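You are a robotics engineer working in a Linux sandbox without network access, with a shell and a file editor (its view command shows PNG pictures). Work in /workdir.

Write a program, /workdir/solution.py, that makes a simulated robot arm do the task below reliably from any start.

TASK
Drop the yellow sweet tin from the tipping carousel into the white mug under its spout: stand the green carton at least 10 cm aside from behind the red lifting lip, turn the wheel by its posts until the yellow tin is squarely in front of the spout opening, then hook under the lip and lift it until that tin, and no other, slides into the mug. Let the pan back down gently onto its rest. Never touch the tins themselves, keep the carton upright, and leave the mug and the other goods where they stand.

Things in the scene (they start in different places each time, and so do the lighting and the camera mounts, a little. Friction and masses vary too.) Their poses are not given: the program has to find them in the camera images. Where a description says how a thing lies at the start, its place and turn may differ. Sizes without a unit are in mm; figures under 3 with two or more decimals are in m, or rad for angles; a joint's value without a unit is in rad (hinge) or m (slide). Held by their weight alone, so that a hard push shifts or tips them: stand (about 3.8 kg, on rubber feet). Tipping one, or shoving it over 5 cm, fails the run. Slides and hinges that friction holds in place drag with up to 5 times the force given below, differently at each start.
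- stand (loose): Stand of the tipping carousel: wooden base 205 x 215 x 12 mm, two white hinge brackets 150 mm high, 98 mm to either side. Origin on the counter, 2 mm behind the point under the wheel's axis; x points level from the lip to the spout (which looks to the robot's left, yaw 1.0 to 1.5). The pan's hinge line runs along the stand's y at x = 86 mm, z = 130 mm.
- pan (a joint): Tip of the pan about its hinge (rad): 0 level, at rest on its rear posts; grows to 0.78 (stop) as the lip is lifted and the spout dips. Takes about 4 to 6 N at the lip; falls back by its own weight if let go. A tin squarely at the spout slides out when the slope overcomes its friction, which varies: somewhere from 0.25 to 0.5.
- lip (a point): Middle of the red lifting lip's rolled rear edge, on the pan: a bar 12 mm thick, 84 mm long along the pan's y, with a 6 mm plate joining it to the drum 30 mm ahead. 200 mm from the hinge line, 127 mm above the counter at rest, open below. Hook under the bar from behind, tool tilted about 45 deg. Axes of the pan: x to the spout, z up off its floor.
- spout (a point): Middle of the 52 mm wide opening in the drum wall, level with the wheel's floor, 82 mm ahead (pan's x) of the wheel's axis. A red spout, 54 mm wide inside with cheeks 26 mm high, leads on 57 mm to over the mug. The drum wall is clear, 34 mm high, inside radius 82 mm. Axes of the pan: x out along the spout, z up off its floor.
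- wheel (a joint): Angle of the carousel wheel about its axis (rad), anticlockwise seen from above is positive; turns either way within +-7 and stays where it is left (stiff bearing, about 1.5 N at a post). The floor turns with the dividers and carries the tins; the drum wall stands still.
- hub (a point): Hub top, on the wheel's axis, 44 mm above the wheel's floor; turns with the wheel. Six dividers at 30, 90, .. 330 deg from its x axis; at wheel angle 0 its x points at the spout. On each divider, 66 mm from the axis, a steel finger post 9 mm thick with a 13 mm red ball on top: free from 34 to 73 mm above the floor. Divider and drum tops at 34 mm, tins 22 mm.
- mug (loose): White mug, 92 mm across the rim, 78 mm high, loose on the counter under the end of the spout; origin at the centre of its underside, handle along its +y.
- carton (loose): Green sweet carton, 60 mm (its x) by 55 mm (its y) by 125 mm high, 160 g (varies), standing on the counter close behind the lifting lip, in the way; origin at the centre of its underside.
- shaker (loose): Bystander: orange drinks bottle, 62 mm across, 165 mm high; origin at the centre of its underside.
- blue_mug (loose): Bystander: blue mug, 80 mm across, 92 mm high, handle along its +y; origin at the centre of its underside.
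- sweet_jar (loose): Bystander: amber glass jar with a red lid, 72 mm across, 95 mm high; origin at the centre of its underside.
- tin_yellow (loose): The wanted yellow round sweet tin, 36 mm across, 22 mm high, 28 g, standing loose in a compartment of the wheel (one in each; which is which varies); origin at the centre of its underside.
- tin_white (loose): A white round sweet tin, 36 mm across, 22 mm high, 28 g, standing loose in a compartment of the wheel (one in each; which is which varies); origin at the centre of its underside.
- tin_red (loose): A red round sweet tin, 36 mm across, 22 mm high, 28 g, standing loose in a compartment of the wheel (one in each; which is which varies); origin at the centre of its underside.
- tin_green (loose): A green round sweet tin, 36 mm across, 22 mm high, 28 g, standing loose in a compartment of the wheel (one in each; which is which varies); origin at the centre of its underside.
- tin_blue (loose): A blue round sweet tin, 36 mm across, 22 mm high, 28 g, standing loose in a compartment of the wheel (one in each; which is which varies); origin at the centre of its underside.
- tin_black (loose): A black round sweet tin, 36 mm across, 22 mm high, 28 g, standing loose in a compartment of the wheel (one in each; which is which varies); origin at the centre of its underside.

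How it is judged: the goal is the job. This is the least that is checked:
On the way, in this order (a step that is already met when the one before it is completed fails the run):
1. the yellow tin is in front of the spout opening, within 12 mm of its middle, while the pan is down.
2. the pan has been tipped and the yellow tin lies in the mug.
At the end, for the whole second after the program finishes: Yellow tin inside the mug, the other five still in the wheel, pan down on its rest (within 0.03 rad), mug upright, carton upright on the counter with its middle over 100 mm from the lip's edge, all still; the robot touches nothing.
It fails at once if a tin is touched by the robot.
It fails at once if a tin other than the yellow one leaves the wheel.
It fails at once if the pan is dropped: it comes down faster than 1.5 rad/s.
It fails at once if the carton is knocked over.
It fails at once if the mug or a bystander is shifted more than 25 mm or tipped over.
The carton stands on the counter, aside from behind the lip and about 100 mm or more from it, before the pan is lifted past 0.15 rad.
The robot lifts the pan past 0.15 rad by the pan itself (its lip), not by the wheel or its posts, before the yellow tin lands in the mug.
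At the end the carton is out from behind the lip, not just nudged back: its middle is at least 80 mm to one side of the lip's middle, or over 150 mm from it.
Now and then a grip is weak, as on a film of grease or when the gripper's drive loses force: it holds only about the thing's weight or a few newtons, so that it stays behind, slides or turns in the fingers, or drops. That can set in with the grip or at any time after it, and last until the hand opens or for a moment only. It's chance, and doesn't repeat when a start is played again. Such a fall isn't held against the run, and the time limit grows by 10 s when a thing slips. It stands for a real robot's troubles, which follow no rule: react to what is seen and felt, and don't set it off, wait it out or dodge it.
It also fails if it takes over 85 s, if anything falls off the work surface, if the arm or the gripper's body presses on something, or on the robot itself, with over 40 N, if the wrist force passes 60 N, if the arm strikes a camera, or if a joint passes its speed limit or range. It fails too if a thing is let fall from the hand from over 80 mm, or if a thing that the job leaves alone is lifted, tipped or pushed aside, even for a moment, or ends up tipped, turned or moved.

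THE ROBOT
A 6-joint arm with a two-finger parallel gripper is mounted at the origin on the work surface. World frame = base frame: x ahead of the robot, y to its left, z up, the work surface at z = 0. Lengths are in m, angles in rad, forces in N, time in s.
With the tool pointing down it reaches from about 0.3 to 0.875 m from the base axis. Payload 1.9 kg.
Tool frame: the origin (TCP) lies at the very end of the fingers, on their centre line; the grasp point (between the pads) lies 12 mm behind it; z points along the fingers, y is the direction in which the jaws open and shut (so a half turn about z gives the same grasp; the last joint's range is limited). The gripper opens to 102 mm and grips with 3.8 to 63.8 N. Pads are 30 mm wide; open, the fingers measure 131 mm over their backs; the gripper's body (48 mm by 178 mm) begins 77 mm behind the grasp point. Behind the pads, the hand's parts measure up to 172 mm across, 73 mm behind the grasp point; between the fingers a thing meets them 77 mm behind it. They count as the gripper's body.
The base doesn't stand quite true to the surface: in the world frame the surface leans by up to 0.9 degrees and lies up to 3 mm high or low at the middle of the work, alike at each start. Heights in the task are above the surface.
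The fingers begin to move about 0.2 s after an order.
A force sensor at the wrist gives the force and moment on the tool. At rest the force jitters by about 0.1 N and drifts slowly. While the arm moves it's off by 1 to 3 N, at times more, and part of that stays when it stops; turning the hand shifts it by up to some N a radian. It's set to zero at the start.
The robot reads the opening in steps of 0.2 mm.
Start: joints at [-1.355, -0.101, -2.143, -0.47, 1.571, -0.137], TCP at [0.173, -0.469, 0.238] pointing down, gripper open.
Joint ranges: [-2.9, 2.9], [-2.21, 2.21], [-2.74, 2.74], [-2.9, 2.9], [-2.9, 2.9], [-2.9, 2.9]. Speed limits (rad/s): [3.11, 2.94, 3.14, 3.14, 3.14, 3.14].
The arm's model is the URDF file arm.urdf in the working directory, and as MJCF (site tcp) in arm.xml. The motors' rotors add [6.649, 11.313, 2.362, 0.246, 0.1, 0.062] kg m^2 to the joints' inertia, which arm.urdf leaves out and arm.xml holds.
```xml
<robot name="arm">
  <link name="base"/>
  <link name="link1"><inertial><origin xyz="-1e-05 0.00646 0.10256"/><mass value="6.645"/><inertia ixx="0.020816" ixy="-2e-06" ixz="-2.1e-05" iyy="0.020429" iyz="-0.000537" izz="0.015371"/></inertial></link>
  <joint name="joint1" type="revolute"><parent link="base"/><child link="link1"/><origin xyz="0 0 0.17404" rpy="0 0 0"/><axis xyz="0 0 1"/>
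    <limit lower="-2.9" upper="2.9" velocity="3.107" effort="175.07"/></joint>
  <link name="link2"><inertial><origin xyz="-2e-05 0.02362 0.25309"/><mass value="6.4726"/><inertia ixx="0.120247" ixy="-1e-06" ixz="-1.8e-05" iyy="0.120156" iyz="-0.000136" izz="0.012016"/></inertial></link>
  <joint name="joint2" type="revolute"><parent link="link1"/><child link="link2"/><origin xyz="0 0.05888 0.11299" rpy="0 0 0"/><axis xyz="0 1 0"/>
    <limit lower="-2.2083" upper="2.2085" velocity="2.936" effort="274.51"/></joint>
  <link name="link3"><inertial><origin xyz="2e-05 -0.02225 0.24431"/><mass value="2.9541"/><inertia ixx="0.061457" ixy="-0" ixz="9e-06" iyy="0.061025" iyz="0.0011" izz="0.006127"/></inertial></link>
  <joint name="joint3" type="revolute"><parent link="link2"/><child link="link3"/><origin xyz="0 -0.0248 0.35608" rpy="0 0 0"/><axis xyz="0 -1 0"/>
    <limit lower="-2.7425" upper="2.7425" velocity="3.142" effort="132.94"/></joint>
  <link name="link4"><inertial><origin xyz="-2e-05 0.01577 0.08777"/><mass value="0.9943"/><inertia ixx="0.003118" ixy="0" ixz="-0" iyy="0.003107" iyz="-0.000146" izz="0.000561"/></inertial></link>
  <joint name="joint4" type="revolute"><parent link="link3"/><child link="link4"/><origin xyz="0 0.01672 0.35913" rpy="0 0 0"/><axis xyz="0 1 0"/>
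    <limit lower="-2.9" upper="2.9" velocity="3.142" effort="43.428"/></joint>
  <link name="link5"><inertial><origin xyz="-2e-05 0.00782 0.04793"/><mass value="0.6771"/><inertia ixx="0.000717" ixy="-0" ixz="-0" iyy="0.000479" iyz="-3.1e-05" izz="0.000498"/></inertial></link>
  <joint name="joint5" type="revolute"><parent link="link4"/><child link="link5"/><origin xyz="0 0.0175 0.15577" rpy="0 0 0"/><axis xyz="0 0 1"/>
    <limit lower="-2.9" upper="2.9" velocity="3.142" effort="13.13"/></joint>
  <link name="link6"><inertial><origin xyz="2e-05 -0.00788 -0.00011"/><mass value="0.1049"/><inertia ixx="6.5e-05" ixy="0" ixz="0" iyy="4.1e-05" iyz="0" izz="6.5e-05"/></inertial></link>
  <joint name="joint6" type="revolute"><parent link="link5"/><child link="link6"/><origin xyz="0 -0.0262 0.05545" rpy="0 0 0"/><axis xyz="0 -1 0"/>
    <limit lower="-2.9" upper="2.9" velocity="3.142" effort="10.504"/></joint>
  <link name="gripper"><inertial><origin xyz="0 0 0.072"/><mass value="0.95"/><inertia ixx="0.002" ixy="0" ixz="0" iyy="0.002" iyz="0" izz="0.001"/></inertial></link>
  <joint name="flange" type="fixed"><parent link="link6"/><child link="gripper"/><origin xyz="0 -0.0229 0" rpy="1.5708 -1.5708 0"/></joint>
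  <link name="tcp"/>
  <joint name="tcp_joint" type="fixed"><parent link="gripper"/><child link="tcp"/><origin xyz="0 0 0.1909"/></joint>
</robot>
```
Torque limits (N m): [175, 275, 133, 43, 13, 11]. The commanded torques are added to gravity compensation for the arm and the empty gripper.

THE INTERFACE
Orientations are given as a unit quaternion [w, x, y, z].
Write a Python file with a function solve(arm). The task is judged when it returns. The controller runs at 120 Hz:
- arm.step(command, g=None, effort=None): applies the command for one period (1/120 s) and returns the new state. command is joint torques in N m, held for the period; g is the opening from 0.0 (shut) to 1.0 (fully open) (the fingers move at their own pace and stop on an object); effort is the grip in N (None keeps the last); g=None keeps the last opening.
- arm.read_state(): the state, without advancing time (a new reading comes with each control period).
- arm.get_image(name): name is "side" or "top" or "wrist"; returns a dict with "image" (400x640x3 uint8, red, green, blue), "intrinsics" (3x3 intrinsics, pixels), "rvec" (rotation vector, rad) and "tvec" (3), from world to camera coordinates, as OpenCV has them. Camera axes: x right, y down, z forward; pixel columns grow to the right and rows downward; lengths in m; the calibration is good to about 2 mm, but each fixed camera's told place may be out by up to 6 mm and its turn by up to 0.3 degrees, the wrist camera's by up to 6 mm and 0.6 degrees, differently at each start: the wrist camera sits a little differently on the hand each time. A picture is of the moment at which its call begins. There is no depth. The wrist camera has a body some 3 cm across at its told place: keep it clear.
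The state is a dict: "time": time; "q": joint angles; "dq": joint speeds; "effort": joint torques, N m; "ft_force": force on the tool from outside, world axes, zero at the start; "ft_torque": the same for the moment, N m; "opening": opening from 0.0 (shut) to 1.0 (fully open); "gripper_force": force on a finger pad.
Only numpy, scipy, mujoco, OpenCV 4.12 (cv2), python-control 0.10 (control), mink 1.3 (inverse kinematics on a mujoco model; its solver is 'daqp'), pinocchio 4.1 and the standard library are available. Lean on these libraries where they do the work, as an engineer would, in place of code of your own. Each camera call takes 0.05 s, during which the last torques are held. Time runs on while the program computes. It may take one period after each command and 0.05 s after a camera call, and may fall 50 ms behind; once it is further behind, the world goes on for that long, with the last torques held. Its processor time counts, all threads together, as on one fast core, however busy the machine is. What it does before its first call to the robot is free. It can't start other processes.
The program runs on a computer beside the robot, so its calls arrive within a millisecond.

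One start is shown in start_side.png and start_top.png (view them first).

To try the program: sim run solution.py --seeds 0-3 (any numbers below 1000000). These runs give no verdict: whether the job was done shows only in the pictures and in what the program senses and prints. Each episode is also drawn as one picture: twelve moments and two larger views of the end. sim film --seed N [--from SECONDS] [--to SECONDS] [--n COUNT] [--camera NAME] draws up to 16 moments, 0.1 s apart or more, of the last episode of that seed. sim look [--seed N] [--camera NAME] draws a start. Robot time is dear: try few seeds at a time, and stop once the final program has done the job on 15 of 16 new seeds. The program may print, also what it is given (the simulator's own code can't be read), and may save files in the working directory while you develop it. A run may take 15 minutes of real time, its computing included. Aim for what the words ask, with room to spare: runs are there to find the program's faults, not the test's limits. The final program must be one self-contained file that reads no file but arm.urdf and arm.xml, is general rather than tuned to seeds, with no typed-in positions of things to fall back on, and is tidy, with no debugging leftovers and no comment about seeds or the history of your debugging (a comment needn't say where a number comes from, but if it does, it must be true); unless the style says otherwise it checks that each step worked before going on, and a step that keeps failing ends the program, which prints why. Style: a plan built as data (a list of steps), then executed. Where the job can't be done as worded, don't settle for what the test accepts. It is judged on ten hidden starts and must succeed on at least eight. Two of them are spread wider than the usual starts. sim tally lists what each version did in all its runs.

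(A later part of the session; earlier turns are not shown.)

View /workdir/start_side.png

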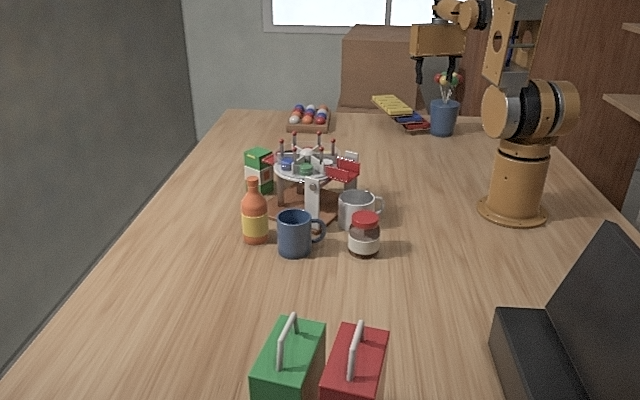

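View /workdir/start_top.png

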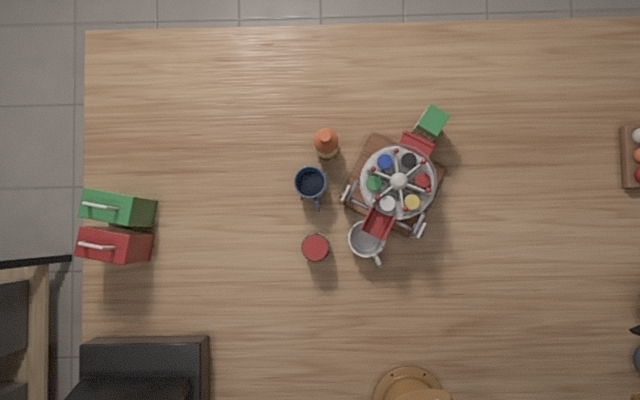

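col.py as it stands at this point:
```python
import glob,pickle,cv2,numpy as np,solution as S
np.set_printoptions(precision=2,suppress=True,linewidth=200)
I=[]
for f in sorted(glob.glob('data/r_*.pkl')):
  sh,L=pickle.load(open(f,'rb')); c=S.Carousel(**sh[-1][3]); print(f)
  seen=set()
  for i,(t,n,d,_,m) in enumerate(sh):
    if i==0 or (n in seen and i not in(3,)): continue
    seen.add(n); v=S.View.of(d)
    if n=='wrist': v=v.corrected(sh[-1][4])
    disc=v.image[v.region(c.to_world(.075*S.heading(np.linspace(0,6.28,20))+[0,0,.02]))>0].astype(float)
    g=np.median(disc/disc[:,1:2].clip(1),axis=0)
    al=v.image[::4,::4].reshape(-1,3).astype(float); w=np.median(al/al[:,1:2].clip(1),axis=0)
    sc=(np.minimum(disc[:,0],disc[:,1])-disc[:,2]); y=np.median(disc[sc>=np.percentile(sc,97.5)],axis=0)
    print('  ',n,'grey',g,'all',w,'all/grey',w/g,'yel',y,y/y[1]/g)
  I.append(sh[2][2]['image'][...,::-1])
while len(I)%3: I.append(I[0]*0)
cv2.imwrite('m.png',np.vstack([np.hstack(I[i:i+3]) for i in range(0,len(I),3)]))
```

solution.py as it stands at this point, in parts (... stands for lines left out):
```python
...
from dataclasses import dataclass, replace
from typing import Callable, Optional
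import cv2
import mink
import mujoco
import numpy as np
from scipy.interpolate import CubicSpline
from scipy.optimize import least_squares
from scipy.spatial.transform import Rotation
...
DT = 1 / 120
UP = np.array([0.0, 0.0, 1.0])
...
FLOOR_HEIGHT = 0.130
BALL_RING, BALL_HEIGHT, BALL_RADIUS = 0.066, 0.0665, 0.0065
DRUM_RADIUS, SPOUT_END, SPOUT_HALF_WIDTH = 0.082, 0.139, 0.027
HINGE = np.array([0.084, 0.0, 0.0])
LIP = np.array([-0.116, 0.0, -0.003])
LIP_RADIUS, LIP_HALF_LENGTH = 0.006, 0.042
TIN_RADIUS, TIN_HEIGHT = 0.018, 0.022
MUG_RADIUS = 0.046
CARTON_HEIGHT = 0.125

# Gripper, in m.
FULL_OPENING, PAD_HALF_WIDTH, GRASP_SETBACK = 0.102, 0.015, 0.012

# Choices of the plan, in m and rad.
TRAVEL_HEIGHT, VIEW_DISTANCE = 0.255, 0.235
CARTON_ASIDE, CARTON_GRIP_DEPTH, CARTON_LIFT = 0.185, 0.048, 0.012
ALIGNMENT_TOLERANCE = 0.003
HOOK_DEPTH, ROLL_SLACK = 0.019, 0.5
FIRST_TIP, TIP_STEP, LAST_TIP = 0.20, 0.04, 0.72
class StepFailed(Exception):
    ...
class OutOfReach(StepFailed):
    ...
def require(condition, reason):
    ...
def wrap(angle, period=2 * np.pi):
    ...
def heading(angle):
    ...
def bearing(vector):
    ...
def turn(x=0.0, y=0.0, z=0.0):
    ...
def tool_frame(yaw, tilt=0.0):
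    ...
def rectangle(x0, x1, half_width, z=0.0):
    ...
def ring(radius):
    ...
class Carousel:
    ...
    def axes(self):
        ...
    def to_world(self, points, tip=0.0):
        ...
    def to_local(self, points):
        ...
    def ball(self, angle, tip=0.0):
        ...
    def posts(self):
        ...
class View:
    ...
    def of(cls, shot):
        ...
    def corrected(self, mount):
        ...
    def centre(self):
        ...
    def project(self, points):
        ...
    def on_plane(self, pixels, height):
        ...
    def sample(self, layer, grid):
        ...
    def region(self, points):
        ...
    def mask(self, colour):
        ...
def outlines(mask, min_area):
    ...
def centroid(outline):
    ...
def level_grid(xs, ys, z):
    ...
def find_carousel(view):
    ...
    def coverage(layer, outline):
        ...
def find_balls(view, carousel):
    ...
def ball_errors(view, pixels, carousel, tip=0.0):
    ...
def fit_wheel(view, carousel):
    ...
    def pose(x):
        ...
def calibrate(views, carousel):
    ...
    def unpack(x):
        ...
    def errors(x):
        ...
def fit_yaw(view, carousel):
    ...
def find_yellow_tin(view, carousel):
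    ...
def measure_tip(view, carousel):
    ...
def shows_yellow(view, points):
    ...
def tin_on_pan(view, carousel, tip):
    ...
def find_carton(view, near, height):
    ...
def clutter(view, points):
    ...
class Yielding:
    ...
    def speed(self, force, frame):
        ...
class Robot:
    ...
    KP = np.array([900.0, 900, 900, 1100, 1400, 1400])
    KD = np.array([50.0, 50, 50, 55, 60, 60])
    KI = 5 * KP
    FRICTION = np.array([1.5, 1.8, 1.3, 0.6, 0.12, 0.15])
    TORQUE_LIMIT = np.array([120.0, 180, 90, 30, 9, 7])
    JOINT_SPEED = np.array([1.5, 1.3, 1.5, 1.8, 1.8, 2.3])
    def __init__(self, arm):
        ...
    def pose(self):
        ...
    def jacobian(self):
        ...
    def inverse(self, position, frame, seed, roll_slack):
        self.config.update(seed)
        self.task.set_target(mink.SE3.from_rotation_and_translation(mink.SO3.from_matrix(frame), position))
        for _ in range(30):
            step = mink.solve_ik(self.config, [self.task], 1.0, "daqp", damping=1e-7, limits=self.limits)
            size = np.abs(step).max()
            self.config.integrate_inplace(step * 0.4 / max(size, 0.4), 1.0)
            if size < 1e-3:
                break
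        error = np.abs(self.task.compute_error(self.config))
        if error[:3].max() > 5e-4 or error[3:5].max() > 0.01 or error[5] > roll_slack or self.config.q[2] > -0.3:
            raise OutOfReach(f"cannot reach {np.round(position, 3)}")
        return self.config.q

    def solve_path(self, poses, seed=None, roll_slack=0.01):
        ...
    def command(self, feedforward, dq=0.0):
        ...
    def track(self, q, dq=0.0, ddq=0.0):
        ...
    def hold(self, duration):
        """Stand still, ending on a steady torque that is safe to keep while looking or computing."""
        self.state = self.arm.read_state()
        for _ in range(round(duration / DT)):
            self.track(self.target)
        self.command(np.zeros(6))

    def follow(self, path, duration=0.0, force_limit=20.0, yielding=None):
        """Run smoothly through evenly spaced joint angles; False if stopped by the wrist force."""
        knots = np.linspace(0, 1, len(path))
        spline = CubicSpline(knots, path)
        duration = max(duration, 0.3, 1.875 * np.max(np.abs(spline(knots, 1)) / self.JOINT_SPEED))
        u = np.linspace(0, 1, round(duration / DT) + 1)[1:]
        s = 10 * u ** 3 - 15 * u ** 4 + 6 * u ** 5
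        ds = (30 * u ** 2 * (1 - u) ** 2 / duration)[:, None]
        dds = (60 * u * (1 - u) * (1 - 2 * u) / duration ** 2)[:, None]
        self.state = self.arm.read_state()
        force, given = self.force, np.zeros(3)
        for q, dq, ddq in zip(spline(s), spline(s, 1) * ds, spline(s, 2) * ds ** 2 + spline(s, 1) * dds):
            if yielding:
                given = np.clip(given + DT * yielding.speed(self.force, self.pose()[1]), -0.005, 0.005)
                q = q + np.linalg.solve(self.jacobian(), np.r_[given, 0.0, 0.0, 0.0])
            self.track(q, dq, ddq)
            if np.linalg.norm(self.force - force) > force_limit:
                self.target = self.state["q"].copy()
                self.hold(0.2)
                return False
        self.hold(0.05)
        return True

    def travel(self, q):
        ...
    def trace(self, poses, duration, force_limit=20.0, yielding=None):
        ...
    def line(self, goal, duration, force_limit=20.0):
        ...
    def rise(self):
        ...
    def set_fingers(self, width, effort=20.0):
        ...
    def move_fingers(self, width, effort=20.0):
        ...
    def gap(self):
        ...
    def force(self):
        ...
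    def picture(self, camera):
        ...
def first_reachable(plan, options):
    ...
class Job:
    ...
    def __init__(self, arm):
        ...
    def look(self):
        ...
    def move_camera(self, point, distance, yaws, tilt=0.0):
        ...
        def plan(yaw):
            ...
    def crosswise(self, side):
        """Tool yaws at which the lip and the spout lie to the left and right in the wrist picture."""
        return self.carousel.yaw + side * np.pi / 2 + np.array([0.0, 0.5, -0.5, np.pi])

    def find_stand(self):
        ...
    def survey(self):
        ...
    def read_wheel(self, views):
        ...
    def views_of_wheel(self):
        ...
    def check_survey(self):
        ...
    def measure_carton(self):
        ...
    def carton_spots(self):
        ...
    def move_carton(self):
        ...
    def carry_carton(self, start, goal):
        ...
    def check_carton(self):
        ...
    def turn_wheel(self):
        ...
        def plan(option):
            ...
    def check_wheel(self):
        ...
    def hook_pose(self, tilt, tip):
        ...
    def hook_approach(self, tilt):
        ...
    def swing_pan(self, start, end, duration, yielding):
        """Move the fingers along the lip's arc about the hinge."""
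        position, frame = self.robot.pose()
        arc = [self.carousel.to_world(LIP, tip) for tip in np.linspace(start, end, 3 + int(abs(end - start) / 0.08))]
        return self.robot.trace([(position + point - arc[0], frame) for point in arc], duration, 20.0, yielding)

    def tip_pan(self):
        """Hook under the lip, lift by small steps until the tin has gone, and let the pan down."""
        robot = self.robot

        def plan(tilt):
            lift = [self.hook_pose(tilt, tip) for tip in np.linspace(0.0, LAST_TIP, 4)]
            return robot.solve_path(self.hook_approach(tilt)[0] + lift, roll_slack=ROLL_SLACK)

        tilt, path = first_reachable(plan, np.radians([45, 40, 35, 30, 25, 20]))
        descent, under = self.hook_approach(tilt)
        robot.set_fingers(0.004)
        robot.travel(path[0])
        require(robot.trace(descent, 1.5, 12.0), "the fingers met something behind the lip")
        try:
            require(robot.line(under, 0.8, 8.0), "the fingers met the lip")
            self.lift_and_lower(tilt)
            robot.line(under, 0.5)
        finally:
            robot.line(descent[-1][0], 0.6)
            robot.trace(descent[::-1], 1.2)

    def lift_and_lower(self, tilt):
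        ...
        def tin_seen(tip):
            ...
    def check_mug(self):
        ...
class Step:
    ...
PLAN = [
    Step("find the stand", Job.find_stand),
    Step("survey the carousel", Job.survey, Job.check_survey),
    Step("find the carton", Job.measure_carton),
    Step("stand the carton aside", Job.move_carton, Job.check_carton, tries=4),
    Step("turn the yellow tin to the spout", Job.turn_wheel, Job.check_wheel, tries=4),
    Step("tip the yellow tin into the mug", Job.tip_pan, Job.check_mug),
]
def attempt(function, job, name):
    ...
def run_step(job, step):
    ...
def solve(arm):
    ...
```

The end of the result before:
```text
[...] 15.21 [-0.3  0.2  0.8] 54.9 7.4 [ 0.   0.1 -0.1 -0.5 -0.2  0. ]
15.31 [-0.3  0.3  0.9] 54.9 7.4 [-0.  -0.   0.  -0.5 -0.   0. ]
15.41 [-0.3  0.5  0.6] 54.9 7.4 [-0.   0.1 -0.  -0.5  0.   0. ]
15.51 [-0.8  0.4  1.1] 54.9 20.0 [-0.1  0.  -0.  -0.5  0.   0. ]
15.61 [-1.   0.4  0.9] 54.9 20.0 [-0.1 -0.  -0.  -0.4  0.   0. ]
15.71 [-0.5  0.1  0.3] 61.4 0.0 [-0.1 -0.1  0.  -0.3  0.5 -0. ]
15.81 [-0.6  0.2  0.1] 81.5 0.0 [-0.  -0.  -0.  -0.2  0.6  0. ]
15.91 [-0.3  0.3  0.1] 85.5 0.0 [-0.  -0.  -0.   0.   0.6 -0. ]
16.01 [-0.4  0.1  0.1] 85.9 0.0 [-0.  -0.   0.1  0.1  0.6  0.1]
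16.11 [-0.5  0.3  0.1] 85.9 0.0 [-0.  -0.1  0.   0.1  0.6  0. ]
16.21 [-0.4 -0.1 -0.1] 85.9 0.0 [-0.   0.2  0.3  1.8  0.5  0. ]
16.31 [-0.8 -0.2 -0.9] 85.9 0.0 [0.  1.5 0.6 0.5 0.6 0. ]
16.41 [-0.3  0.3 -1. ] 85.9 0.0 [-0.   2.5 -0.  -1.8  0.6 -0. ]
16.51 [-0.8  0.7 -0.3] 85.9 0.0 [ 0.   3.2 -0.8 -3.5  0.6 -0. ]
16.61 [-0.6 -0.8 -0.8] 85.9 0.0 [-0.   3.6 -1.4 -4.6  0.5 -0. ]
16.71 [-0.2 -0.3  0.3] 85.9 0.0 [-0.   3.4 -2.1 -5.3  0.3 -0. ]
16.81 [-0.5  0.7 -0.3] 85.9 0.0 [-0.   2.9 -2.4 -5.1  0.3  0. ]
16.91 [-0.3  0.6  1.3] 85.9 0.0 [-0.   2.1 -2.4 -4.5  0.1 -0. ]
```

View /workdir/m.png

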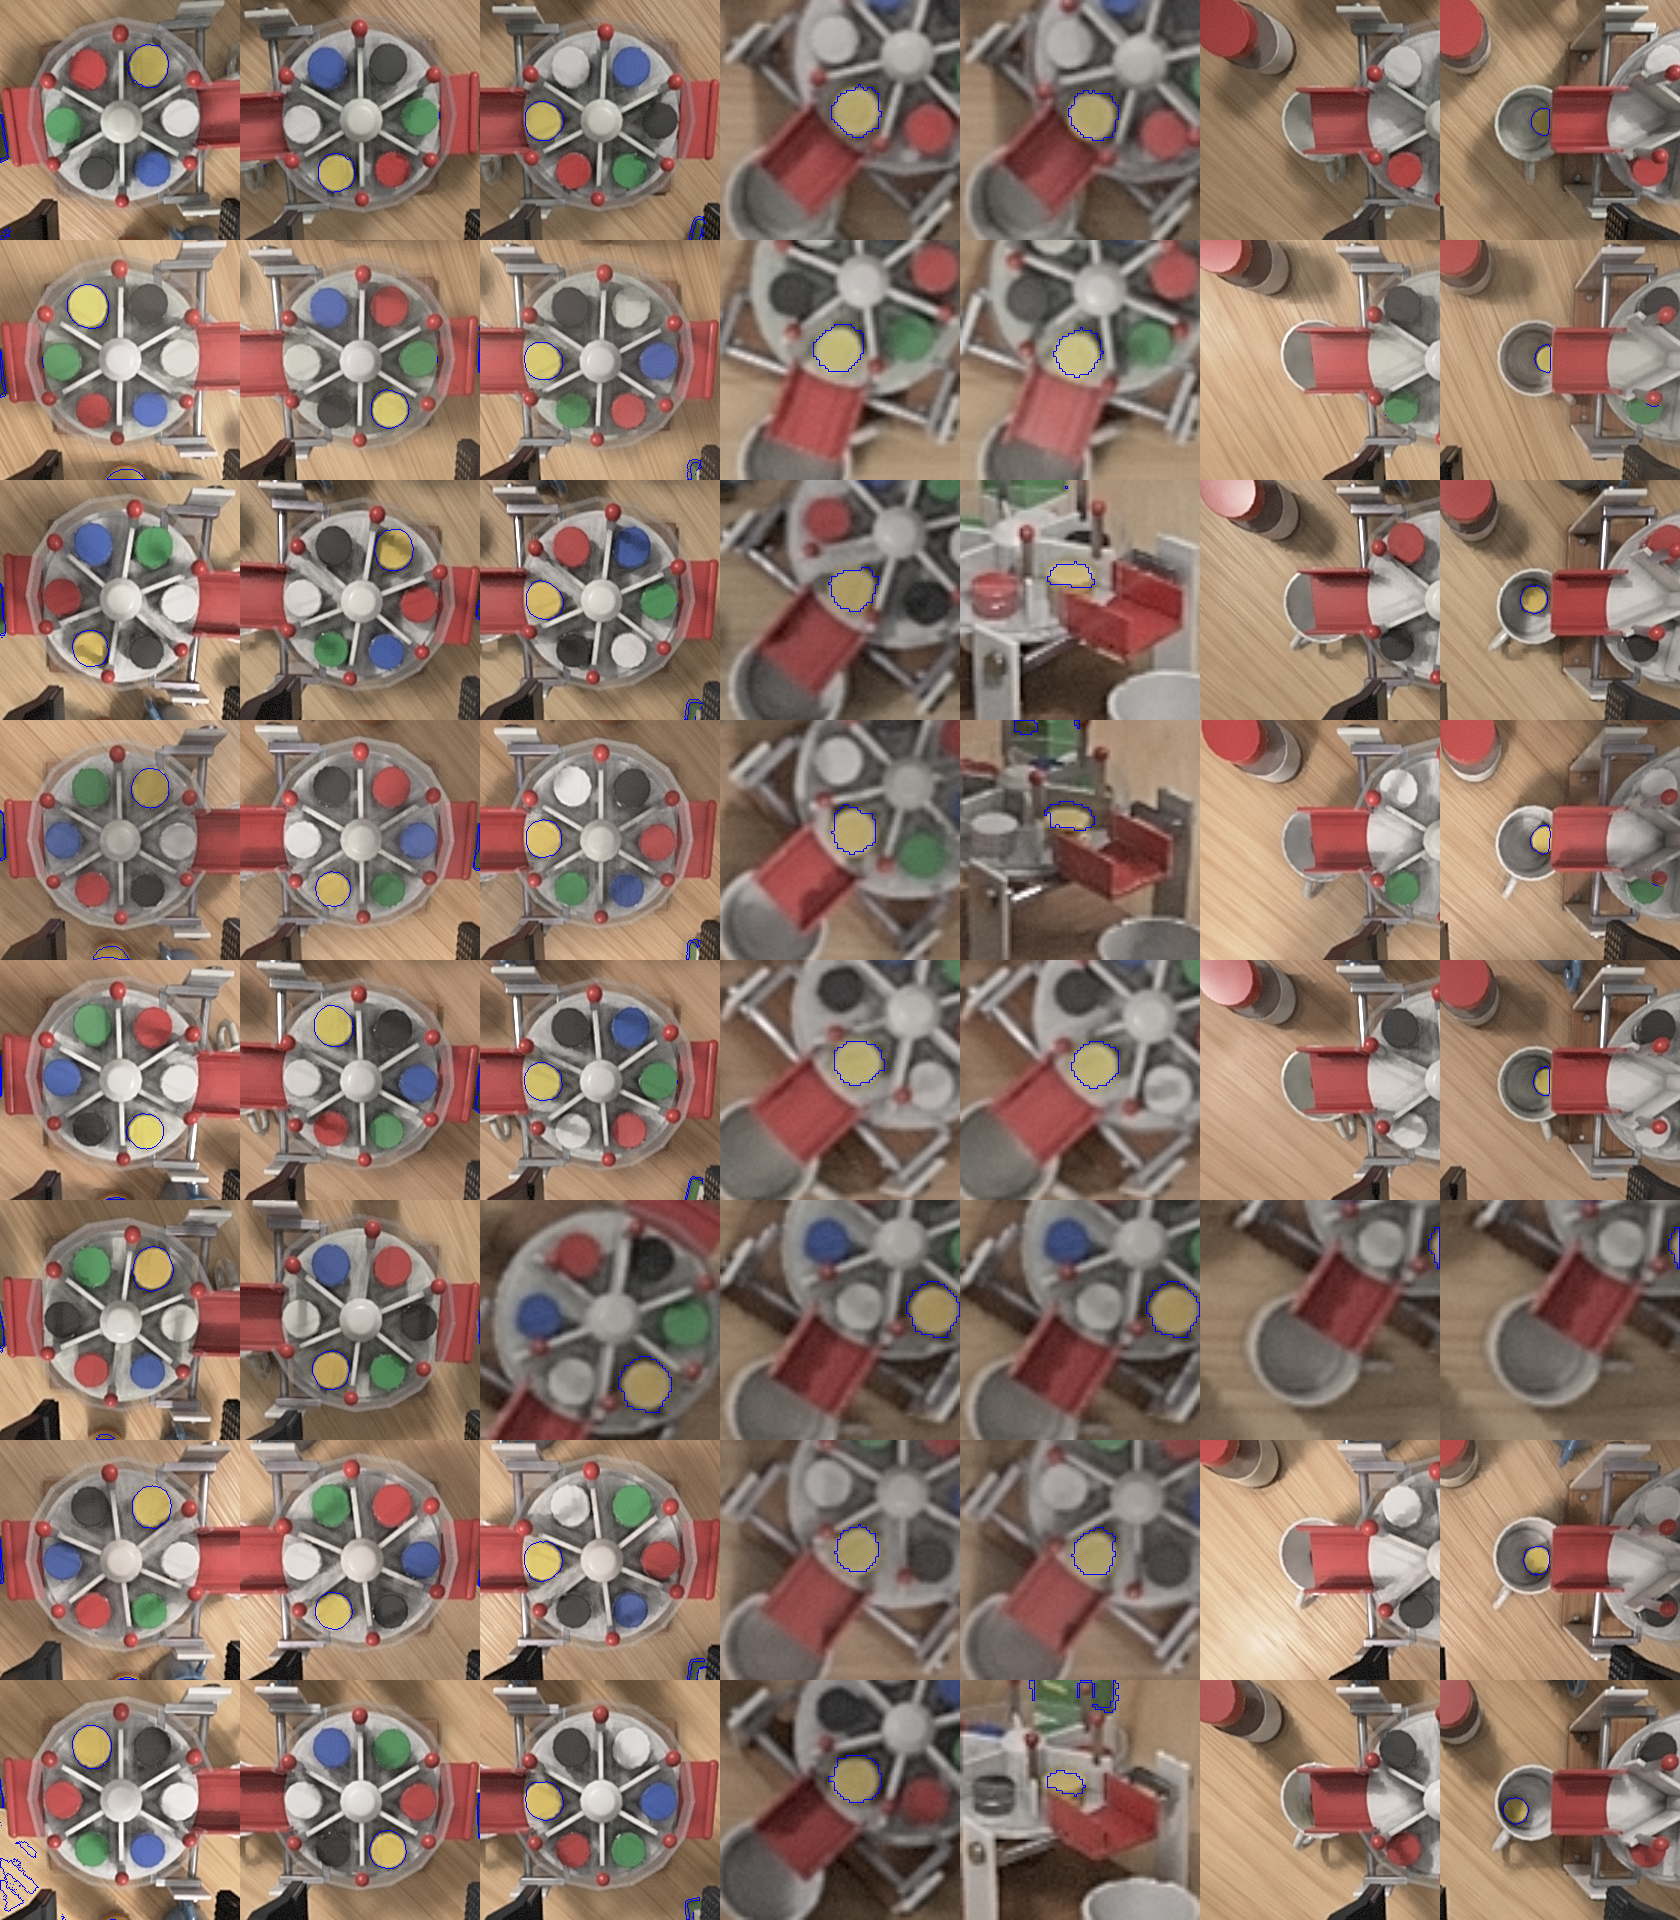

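```bash
cd /workdir; python3 - <<'E'
s=open('solution.py').read()
def rep(a,b):
    global s
    assert s.count(a)==1,(a,s.count(a))
    s=s.replace(a,b)
rep('''        if error[:3].max() > 5e-4 or error[3:5].max() > 0.01 or error[5] > roll_slack or self.config.q[2] > -0.3:
''','''        missed = error[:3].max() > 5e-4 or error[3:5].max() > 0.01 or error[5] > roll_slack
        elbow_straight = self.config.q[2] > -0.3
        if missed or elbow_straight or np.hypot(*position[:2]) < MIN_REACH:
''')
rep("# Gripper, in m.\n","# Arm and gripper, in m.\nMIN_REACH = 0.30\n")
rep("np.array([0.0, 0.5, -0.5, np.pi])","np.array([0.0, 0.5, -0.5, 1.1, np.pi])")
rep("Tool yaws at which the lip and the spout lie to the left and right in the wrist picture.","Tool yaws, best first, for a wrist picture with the lip and the spout to left and right.")
open('solution.py','w').write(s)
E
cat > clut.py <<'E'
import glob,pickle,numpy as np,solution as S
for f in sorted(glob.glob('data/r_*.pkl')):
  sh,L=pickle.load(open(f,'rb')); c=S.Carousel(**sh[-1][3]); v=S.View.of(sh[1][2])
  print(f,[round(S.clutter(v,c.to_world([[-.176+dx,side*y,z] for dx in(-.05,.05) for y in (.09,.265) for z in (-.13,-.065)])),3) for side in (1,-1)], 'bottle side', round(S.clutter(v,c.to_world([[dx,-y,z] for dx in(-.05,.05) for y in (.13,.305) for z in (-.13,-.065)])),3))
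E
python3 clut.py
sed 's/\[45, 40, 35, 30, 25, 20\]/[20]/' solution.py > t.py; cat dbg_tail.py >> t.py; cat >> t.py <<'E'
_tr=Robot.track
def tr(s,*a):
    if 13.9<s.state['time']<15.5 and s.opening==0: s.opening=0.0565/0.102
    _tr(s,*a)
Robot.track=tr
E
sim run t.py --seeds 3
```

```text
data/r_447_211.pkl [np.float64(0.0), np.float64(0.0)] bottle side 0.145
data/r_506_164.pkl [np.float64(0.0), np.float64(0.0)] bottle side 0.155
data/r_508_230.pkl [np.float64(0.0), np.float64(0.0)] bottle side 0.185
data/r_518_135.pkl [np.float64(0.0), np.float64(0.0)] bottle side 0.162
data/r_551_-7.pkl [np.float64(0.0), np.float64(0.0)] bottle side 0.156
data/r_552_-14.pkl [np.float64(0.0), np.float64(0.0)] bottle side 0.147
data/r_572_124.pkl [np.float64(0.0), np.float64(0.0)] bottle side 0.163
data/r_608_126.pkl [np.float64(0.0), np.float64(0.0)] bottle side 0.158
seed 3: ran (60.43 s, 0.07 s of it while the program computed)
  peaks (forces smoothed over 0.04 s; joint_speed as a share of its limit): {'wrist_N': 19.07, 'joint_speed': 0.73}
  printed:
      [0.2] find_stand True Fmax 0.4 [ 0.55 -0.02  0.13] 2.617993877991494
      [7.4] survey True Fmax 3.3 [ 0.5517 -0.0139  0.1303] 2.5842507935876373 [0.0079 0.0017] [-0.0003 -0.0023 -0.002   0.0012  0.0004 -0.0022] [0.028  0.0489 0.0221]
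      [7.4] check_survey True Fmax 0.0
      [8.9] measure_carton True Fmax 1.5 [-0.1707 -0.0126 -0.005 ] 0.17259218099926366
    stand the carton aside: the carton slipped in the fingers
      [19.0] move_carton False Fmax 3.8
    stand the carton aside: the carton stands only 118 mm aside
      [20.1] check_carton False Fmax 1.0
      [28.5] move_carton True Fmax 8.0
      [29.6] check_carton True Fmax 1.2 [-0.1789  0.1852 -0.0039]
      [36.3] turn_wheel True Fmax 5.0
      [38.4] check_wheel True Fmax 1.7 [ 0.5516 -0.0138  0.1303] 2.581081796914645 [0.0557 0.0005 0.0217]
      [56.0] tip_pan True Fmax 19.9
      [58.8] check_mug True Fmax 2.2
    Done after 58.8 s: the yellow tin is in the mug.
      tips 0.00+ 0.19 0.20+ 0.24+ 0.28+ 0.32+ 0.36+ 0.40+ 0.44+ 0.48- 0.48- 0.52- 0.52- 0.00- 0.0
      tag 552_-14
seed 3 drawn, picture: /workdir/pics/film_12_3.png
1 run
```

```bash
cd /workdir; sed -i 's/for point in arc\], duration, 20.0, yielding)/for point in arc], duration, 30.0, yielding)/; s/def follow(self, path, duration=0.0, force_limit=20.0,/def follow(self, path, duration, force_limit,/' solution.py; sed -n '/^class Job/,$p' solution.py; awk 'length>120' solution.py; python3 -m pyflakes solution.py
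```

```bash
cd /workdir; sim run solution.py --seeds 100-107
```

```text
class Job:
    """The actions and checks of the plan, and what has been measured so far."""

    def __init__(self, arm):
        self.robot = Robot(arm)
        self.mount = np.zeros(6)
        self.camera_offset = None
        self.overview = None
        self.carousel = None
        self.carton = None
        self.carton_yaw = None
        self.tin = None
        self.lifted_before = False

    # Looking

    def look(self):
        return self.robot.picture("wrist").corrected(self.mount)

    def move_camera(self, point, distance, yaws, tilt=0.0):
        """Put the wrist camera `distance` back from `point`, at the first yaw within reach."""
        def plan(yaw):
            frame = tool_frame(yaw, tilt)
            return self.robot.solve_path([(point - frame @ (self.camera_offset + distance * UP), frame)])[0]

        self.robot.rise()
        self.robot.travel(first_reachable(plan, yaws)[1])

    def crosswise(self, side):
        """Tool yaws, best first, for a wrist picture with the lip and the spout to left and right."""
        return self.carousel.yaw + side * np.pi / 2 + np.array([0.0, 0.5, -0.5, 1.1, np.pi])

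    def find_stand(self):
        wrist = self.robot.picture("wrist")
        position, frame = self.robot.pose()
        self.camera_offset = frame.T @ (wrist.centre - position)
        self.overview = self.robot.picture("top")
        self.carousel = find_carousel(self.overview)

    def survey(self):
        """Look at the wheel from opposite sides and aslant, which also calibrates the camera."""
        hub = self.carousel.to_world(BALL_HEIGHT * UP)
        views = []
        for yaws, tilt, distance in ((self.crosswise(1), 0.0, VIEW_DISTANCE),
                                     (self.crosswise(-1), 0.0, VIEW_DISTANCE),
                                     ([bearing(hub)], -0.45, VIEW_DISTANCE + 0.02)):
            self.move_camera(hub, distance, yaws, tilt)
            views.append(self.robot.picture("wrist"))
        self.carousel, self.mount = calibrate(views, self.carousel)
        self.read_wheel(view.corrected(self.mount) for view in views[:2])

    def read_wheel(self, views):
        """Measure the wheel, the stand's yaw and the yellow tin in the first view that shows them all."""
        self.tin = None
        for view in views:
            try:
                self.carousel = fit_yaw(view, fit_wheel(view, self.carousel))
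                self.tin = find_yellow_tin(view, self.carousel)
                return
            except StepFailed as failure:
                reason = failure
        raise reason

    def views_of_wheel(self):
        """Wrist pictures from over the hub and then from beside it, where glare falls differently."""
        self.robot.set_fingers(FULL_OPENING)
        for shift in (0.0, 0.04, -0.04):
            self.move_camera(self.carousel.to_world([shift, 0.0, BALL_HEIGHT]), VIEW_DISTANCE, self.crosswise(-1))
            yield self.look()

    def check_survey(self):
        require(self.mount.any(), "the wrist camera is not calibrated")
        if self.tin is None:
            self.read_wheel(self.views_of_wheel())

    # The carton

    def measure_carton(self):
        """Look straight down on the carton, so that only its top is seen."""
        if self.carton is None:
            behind_lip = self.carousel.to_world([LIP[0] - 0.05, 0.0, CARTON_HEIGHT - FLOOR_HEIGHT])
            self.carton = find_carton(self.overview, behind_lip, behind_lip[2])[0]
        for _ in range(3):
            aim = self.carton
            self.move_camera(aim, 0.305, self.carousel.yaw + np.pi + np.array([0.0, 0.7, -0.7]))
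            self.carton, self.carton_yaw, side = find_carton(self.look(), aim, aim[2])
            if np.linalg.norm(self.carton - aim) < 0.02:
                break
        require(side < 0.068, "the carton does not stand upright")

    def carton_spots(self):
        """Free places for the carton's top beside the lip, nearest to the robot first."""
        start = self.carousel.to_local(self.carton)
        spots = []
        for side in (1.0, -1.0):
            spot = np.array([min(start[0], LIP[0] - 0.06), side * CARTON_ASIDE, start[2]])
            lane = [[spot[0] + dx, side * y, z] for dx in (-0.05, 0.05) for y in (0.09, CARTON_ASIDE + 0.08)
                    for z in (-FLOOR_HEIGHT, -FLOOR_HEIGHT / 2)]
            crossing = side * start[1] < -0.05
            spots.append((clutter(self.overview, self.carousel.to_world(lane)), crossing, self.carousel.to_world(spot)))
        free = [spot for share, crossing, spot in spots if share < 0.04 and not crossing]
        require(free, "no free place for the carton")
        return sorted(free, key=np.linalg.norm)

    def move_carton(self):
        robot = self.robot
        away = self.carousel.yaw + np.pi
        frame = tool_frame(away + wrap(self.carton_yaw - away, np.pi / 2))
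        grasp = self.carton - CARTON_GRIP_DEPTH * UP
        spot, _ = first_reachable(lambda p: robot.solve_path([(p + 0.13 * UP, frame)]), self.carton_spots())

        robot.set_fingers(0.082)
        robot.travel(robot.solve_path([(self.carton + 0.10 * UP, frame)])[0])
        try:
            require(robot.line(grasp, 1.3, 10.0), "the fingers met something on the way to the carton")
            require(0.050 < robot.move_fingers(0.0, 30.0) < 0.065, "the fingers did not close on the carton")
            self.carry_carton(grasp, spot - CARTON_GRIP_DEPTH * UP)
        finally:
            robot.move_fingers(0.086)
            self.carton = np.r_[robot.pose()[0][:2], self.carton[2]]
            robot.rise()

    def carry_carton(self, start, goal):
        """Carry it just clear of the counter, and set it down early if its top moves in the picture."""
        robot, view = self.robot, self.look()
        top = rectangle(-0.03, 0.03, 0.03, -CARTON_GRIP_DEPTH) @ robot.pose()[1].T + start
        gripped = view.mask("green") & view.region(top)
        require(gripped.any(), "the carton is not between the fingers")
        legs = 1 + int(np.linalg.norm(goal - start) / 0.07)
        try:
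            for point in np.linspace(start, goal, legs + 1):
                require(robot.line(point + CARTON_LIFT * UP, 0.75, 10.0), "the carton met something")
                in_place = (self.look().mask("green") & gripped).sum() / gripped.sum()
                require(in_place > 0.93, "the carton slipped in the fingers")
        finally:
            robot.line(robot.pose()[0] - (CARTON_LIFT + 0.006) * UP, 2.2, 4.0)

    def check_carton(self):
        self.measure_carton()
        aside = abs(self.carousel.to_local(self.carton)[1])
        require(aside > LIP_HALF_LENGTH + 0.11, f"the carton stands only {1000 * aside:.0f} mm aside")

    # The wheel

    def turn_wheel(self):
        """Hold a post's ball between the pads and lead it round the axis."""
        require(self.tin is not None, "the yellow tin's place is not known")
        robot, carousel = self.robot, self.carousel
        sweep = -bearing(self.tin)
        steps = np.linspace(0, sweep, 3 + int(abs(sweep) / 0.15))
        yaw_now = bearing(robot.pose()[1][:, 0])

        def plan(option):
            post, flip = option
            arc = [(carousel.ball(a) - GRASP_SETBACK * UP, tool_frame(a + flip)) for a in post + steps]
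            above = (np.r_[arc[0][0][:2], TRAVEL_HEIGHT], arc[0][1])
            return robot.solve_path([above] + arc)

        options = sorted(((post, flip) for post in carousel.posts for flip in (0.0, np.pi)),
                         key=lambda option: abs(wrap(sum(option) + sweep / 2 - yaw_now)))
        (post, _), path = first_reachable(plan, options)
        robot.set_fingers(0.036)
        robot.travel(path[0])
        robot.move_fingers(0.036)
        try:
            require(robot.line(carousel.ball(post) - GRASP_SETBACK * UP, 0.9, 8.0), "the fingers landed on a post")
            yielding = Yielding((1, 0, 1), robot.force)
            require(0.007 < robot.move_fingers(0.0, 12.0) < 0.017, "the fingers did not close on a post")
            require(robot.follow(path[1:], 0.8 + 1.2 * abs(sweep), 25.0, yielding), "the wheel is jammed")
        finally:
            robot.move_fingers(0.036)
            robot.rise()

    def check_wheel(self):
        self.read_wheel(self.views_of_wheel())
        require(self.tin[0] > 0 and abs(self.tin[1]) < ALIGNMENT_TOLERANCE,
                f"the yellow tin is {np.degrees(bearing(self.tin)):.0f} deg off the spout")

    # The pan

    def hook_pose(self, tilt, tip):
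        """Tool pose at which the lip's bar rests on the upper side of the fingers."""
        frame = tool_frame(self.carousel.yaw, tilt)
        return self.carousel.to_world(LIP, tip) + frame @ [-PAD_HALF_WIDTH - LIP_RADIUS, 0.0, HOOK_DEPTH], frame

    def hook_approach(self, tilt):
        """Tool poses down behind the lip, tilting on the way, and the place just clear under the bar."""
        hook, frame = self.hook_pose(tilt, 0.0)
        under = hook - 0.007 * frame[:, 0]
        behind = np.r_[self.carousel.to_world(LIP - [0.038, 0.0, 0.0])[:2], under[2]]
        points = np.linspace(np.r_[behind[:2], TRAVEL_HEIGHT], behind, 8)
        return [(p, tool_frame(self.carousel.yaw, t)) for p, t in zip(points, np.linspace(tilt / 3, tilt, 8))], under

    def swing_pan(self, start, end, duration, yielding):
        """Move the fingers along the lip's arc about the hinge."""
        position, frame = self.robot.pose()
        arc = [self.carousel.to_world(LIP, tip) for tip in np.linspace(start, end, 3 + int(abs(end - start) / 0.08))]
        return self.robot.trace([(position + point - arc[0], frame) for point in arc], duration, 30.0, yielding)

    def tip_pan(self):
        """Hook under the lip, lift by small steps until the tin has gone, and let the pan down."""
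        robot = self.robot

        def plan(tilt):
            lift = [self.hook_pose(tilt, tip) for tip in np.linspace(0.0, LAST_TIP, 4)]
            return robot.solve_path(self.hook_approach(tilt)[0] + lift, roll_slack=ROLL_SLACK)

        tilt, path = first_reachable(plan, np.radians([45, 40, 35, 30, 25, 20]))
        descent, under = self.hook_approach(tilt)
        robot.set_fingers(0.004)
        robot.travel(path[0])
        require(robot.trace(descent, 1.5, 12.0), "the fingers met something behind the lip")
        try:
            require(robot.line(under, 0.8, 8.0), "the fingers met the lip")
            self.lift_and_lower(tilt)
            robot.line(under, 0.5)
        finally:
            robot.line(descent[-1][0], 0.6)
            robot.trace(descent[::-1], 1.2)

    def lift_and_lower(self, tilt):
        """The hub hides the tin from the wrist camera here, so the fixed cameras watch it.

        If they cannot see it, or an earlier lift has fallen short, the pan goes all the way up.
        """
        robot = self.robot

        def tin_seen(tip):
            return any(tin_on_pan(robot.picture(camera), self.carousel, tip) for camera in ("top", "side"))

        watching = not self.lifted_before and tin_seen(0.0)
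        self.lifted_before = True
        yielding = Yielding((0, 0, 1), robot.force)
        robot.line(self.hook_pose(tilt, 0.0)[0], 0.6)
        tip, empty_looks = 0.0, 0
        try:
            for goal in np.arange(FIRST_TIP, LAST_TIP + TIP_STEP / 2, TIP_STEP):
                start, tip = tip, goal
                require(self.swing_pan(start, tip, 0.3 + 5 * (tip - start), yielding), "the pan is jammed")
                if start == 0.0:
                    require(abs(measure_tip(self.look(), self.carousel) - tip) < 0.1, "the pan has not followed")
                empty_looks = empty_looks + 1 if watching and not tin_seen(tip) else 0
                if empty_looks == 2:
                    break
            robot.hold(0.4)
        finally:
            self.swing_pan(tip, 0.0, 1.0 + 4 * tip, yielding)

    def check_mug(self):
        view = next(self.views_of_wheel())
        require(not tin_on_pan(view, self.carousel, 0.0), "the yellow tin is still on the pan")
        require(measure_tip(view, self.carousel) < 0.035, "the pan is not down on its rest")
        mug = ring(MUG_RADIUS) + [SPOUT_END + 0.02, 0.0, TIN_HEIGHT - FLOOR_HEIGHT]
        over_mug = self.carousel.to_world([SPOUT_END + 0.05, 0.0, BALL_HEIGHT])
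        self.move_camera(over_mug, VIEW_DISTANCE, self.crosswise(-1))
        require(shows_yellow(self.look(), self.carousel.to_world(mug)), "the yellow tin is not seen in the mug")


@dataclass(frozen=True)
class Step:
    name: str
    action: Callable[[Job], None]
    check: Optional[Callable[[Job], None]] = None
    tries: int = 2


PLAN = [
    Step("find the stand", Job.find_stand),
    Step("survey the carousel", Job.survey, Job.check_survey),
    Step("find the carton", Job.measure_carton),
    Step("stand the carton aside", Job.move_carton, Job.check_carton, tries=4),
    Step("turn the yellow tin to the spout", Job.turn_wheel, Job.check_wheel, tries=4),
    Step("tip the yellow tin into the mug", Job.tip_pan, Job.check_mug),
]


def attempt(function, job, name):
    try:
        function(job)
    except StepFailed as reason:
        print(f"{name}: {reason}")
        return False
    return True


def run_step(job, step):
    """Try a step until it has worked. Its check has the last word, and measures anew for the next try."""
    for _ in range(step.tries):
        done = attempt(step.action, job, step.name)
        if step.check:
            done = attempt(step.check, job, step.name)
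        if done:
            return True
    return False


def solve(arm):
    job = Job(arm)
    for step in PLAN:
        if not run_step(job, step):
            print(f"Stopped: could not {step.name} in {step.tries} tries.")
            break
    else:
        print(f"Done after {job.robot.state['time']:.1f} s: the yellow tin is in the mug.")
    job.robot.hold(0.3)
```

```text
seed 100: ran (53.65 s, 0.19 s of it while the program computed)
  peaks (forces smoothed over 0.04 s; joint_speed as a share of its limit): {'wrist_N': 13.82, 'joint_speed': 0.73}
  printed:
    Done after 52.0 s: the yellow tin is in the mug.
seed 101: ran (52.19 s, 0.08 s of it while the program computed)
  peaks (forces smoothed over 0.04 s; joint_speed as a share of its limit): {'wrist_N': 12.53, 'joint_speed': 0.73}
  printed:
    Done after 50.5 s: the yellow tin is in the mug.
seed 102: ran (9.45 s, 0.2 s of it while the program computed)
  peaks (forces smoothed over 0.04 s; joint_speed as a share of its limit): {'wrist_N': 1.31, 'joint_speed': 0.73}
  printed:
    find the carton: the carton is not in sight
    find the carton: the carton is not in sight
    Stopped: could not find the carton in 2 tries.
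seed 103: ran (48.68 s, 0.19 s of it while the program computed)
  peaks (forces smoothed over 0.04 s; joint_speed as a share of its limit): {'wrist_N': 12.11, 'joint_speed': 0.73}
  printed:
    Done after 47.0 s: the yellow tin is in the mug.
seed 104: ran (52.32 s, 0.2 s of it while the program computed)
  peaks (forces smoothed over 0.04 s; joint_speed as a share of its limit): {'wrist_N': 12.62, 'joint_speed': 0.73}
  printed:
    Done after 50.7 s: the yellow tin is in the mug.
seed 105: ran (51.74 s, 0.16 s of it while the program computed)
  peaks (forces smoothed over 0.04 s; joint_speed as a share of its limit): {'wrist_N': 12.87, 'joint_speed': 0.73}
  printed:
    Done after 50.1 s: the yellow tin is in the mug.
seed 106: ran (52.87 s, 0.07 s of it while the program computed)
  peaks (forces smoothed over 0.04 s; joint_speed as a share of its limit): {'wrist_N': 13.95, 'joint_speed': 0.73}
  printed:
    stand the carton aside: the carton slipped in the fingers
    Done after 51.2 s: the yellow tin is in the mug.
seed 107: ran (52.63 s, 0.06 s of it while the program computed)
  peaks (forces smoothed over 0.04 s; joint_speed as a share of its limit): {'wrist_N': 11.55, 'joint_speed': 0.73}
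  printed:
    Done after 51.0 s: the yellow tin is in the mug.
seed 100 drawn, picture: /workdir/pics/film_20_100.png
seed 101 drawn, picture: /workdir/pics/film_20_101.png
seed 102 drawn, picture: /workdir/pics/film_20_102.png
seed 103 drawn, picture: /workdir/pics/film_20_103.png
seed 104 drawn, picture: /workdir/pics/film_20_104.png
seed 105 drawn, picture: /workdir/pics/film_20_105.png
seed 106 drawn, picture: /workdir/pics/film_20_106.png
seed 107 drawn, picture: /workdir/pics/film_20_107.png
8 run
```

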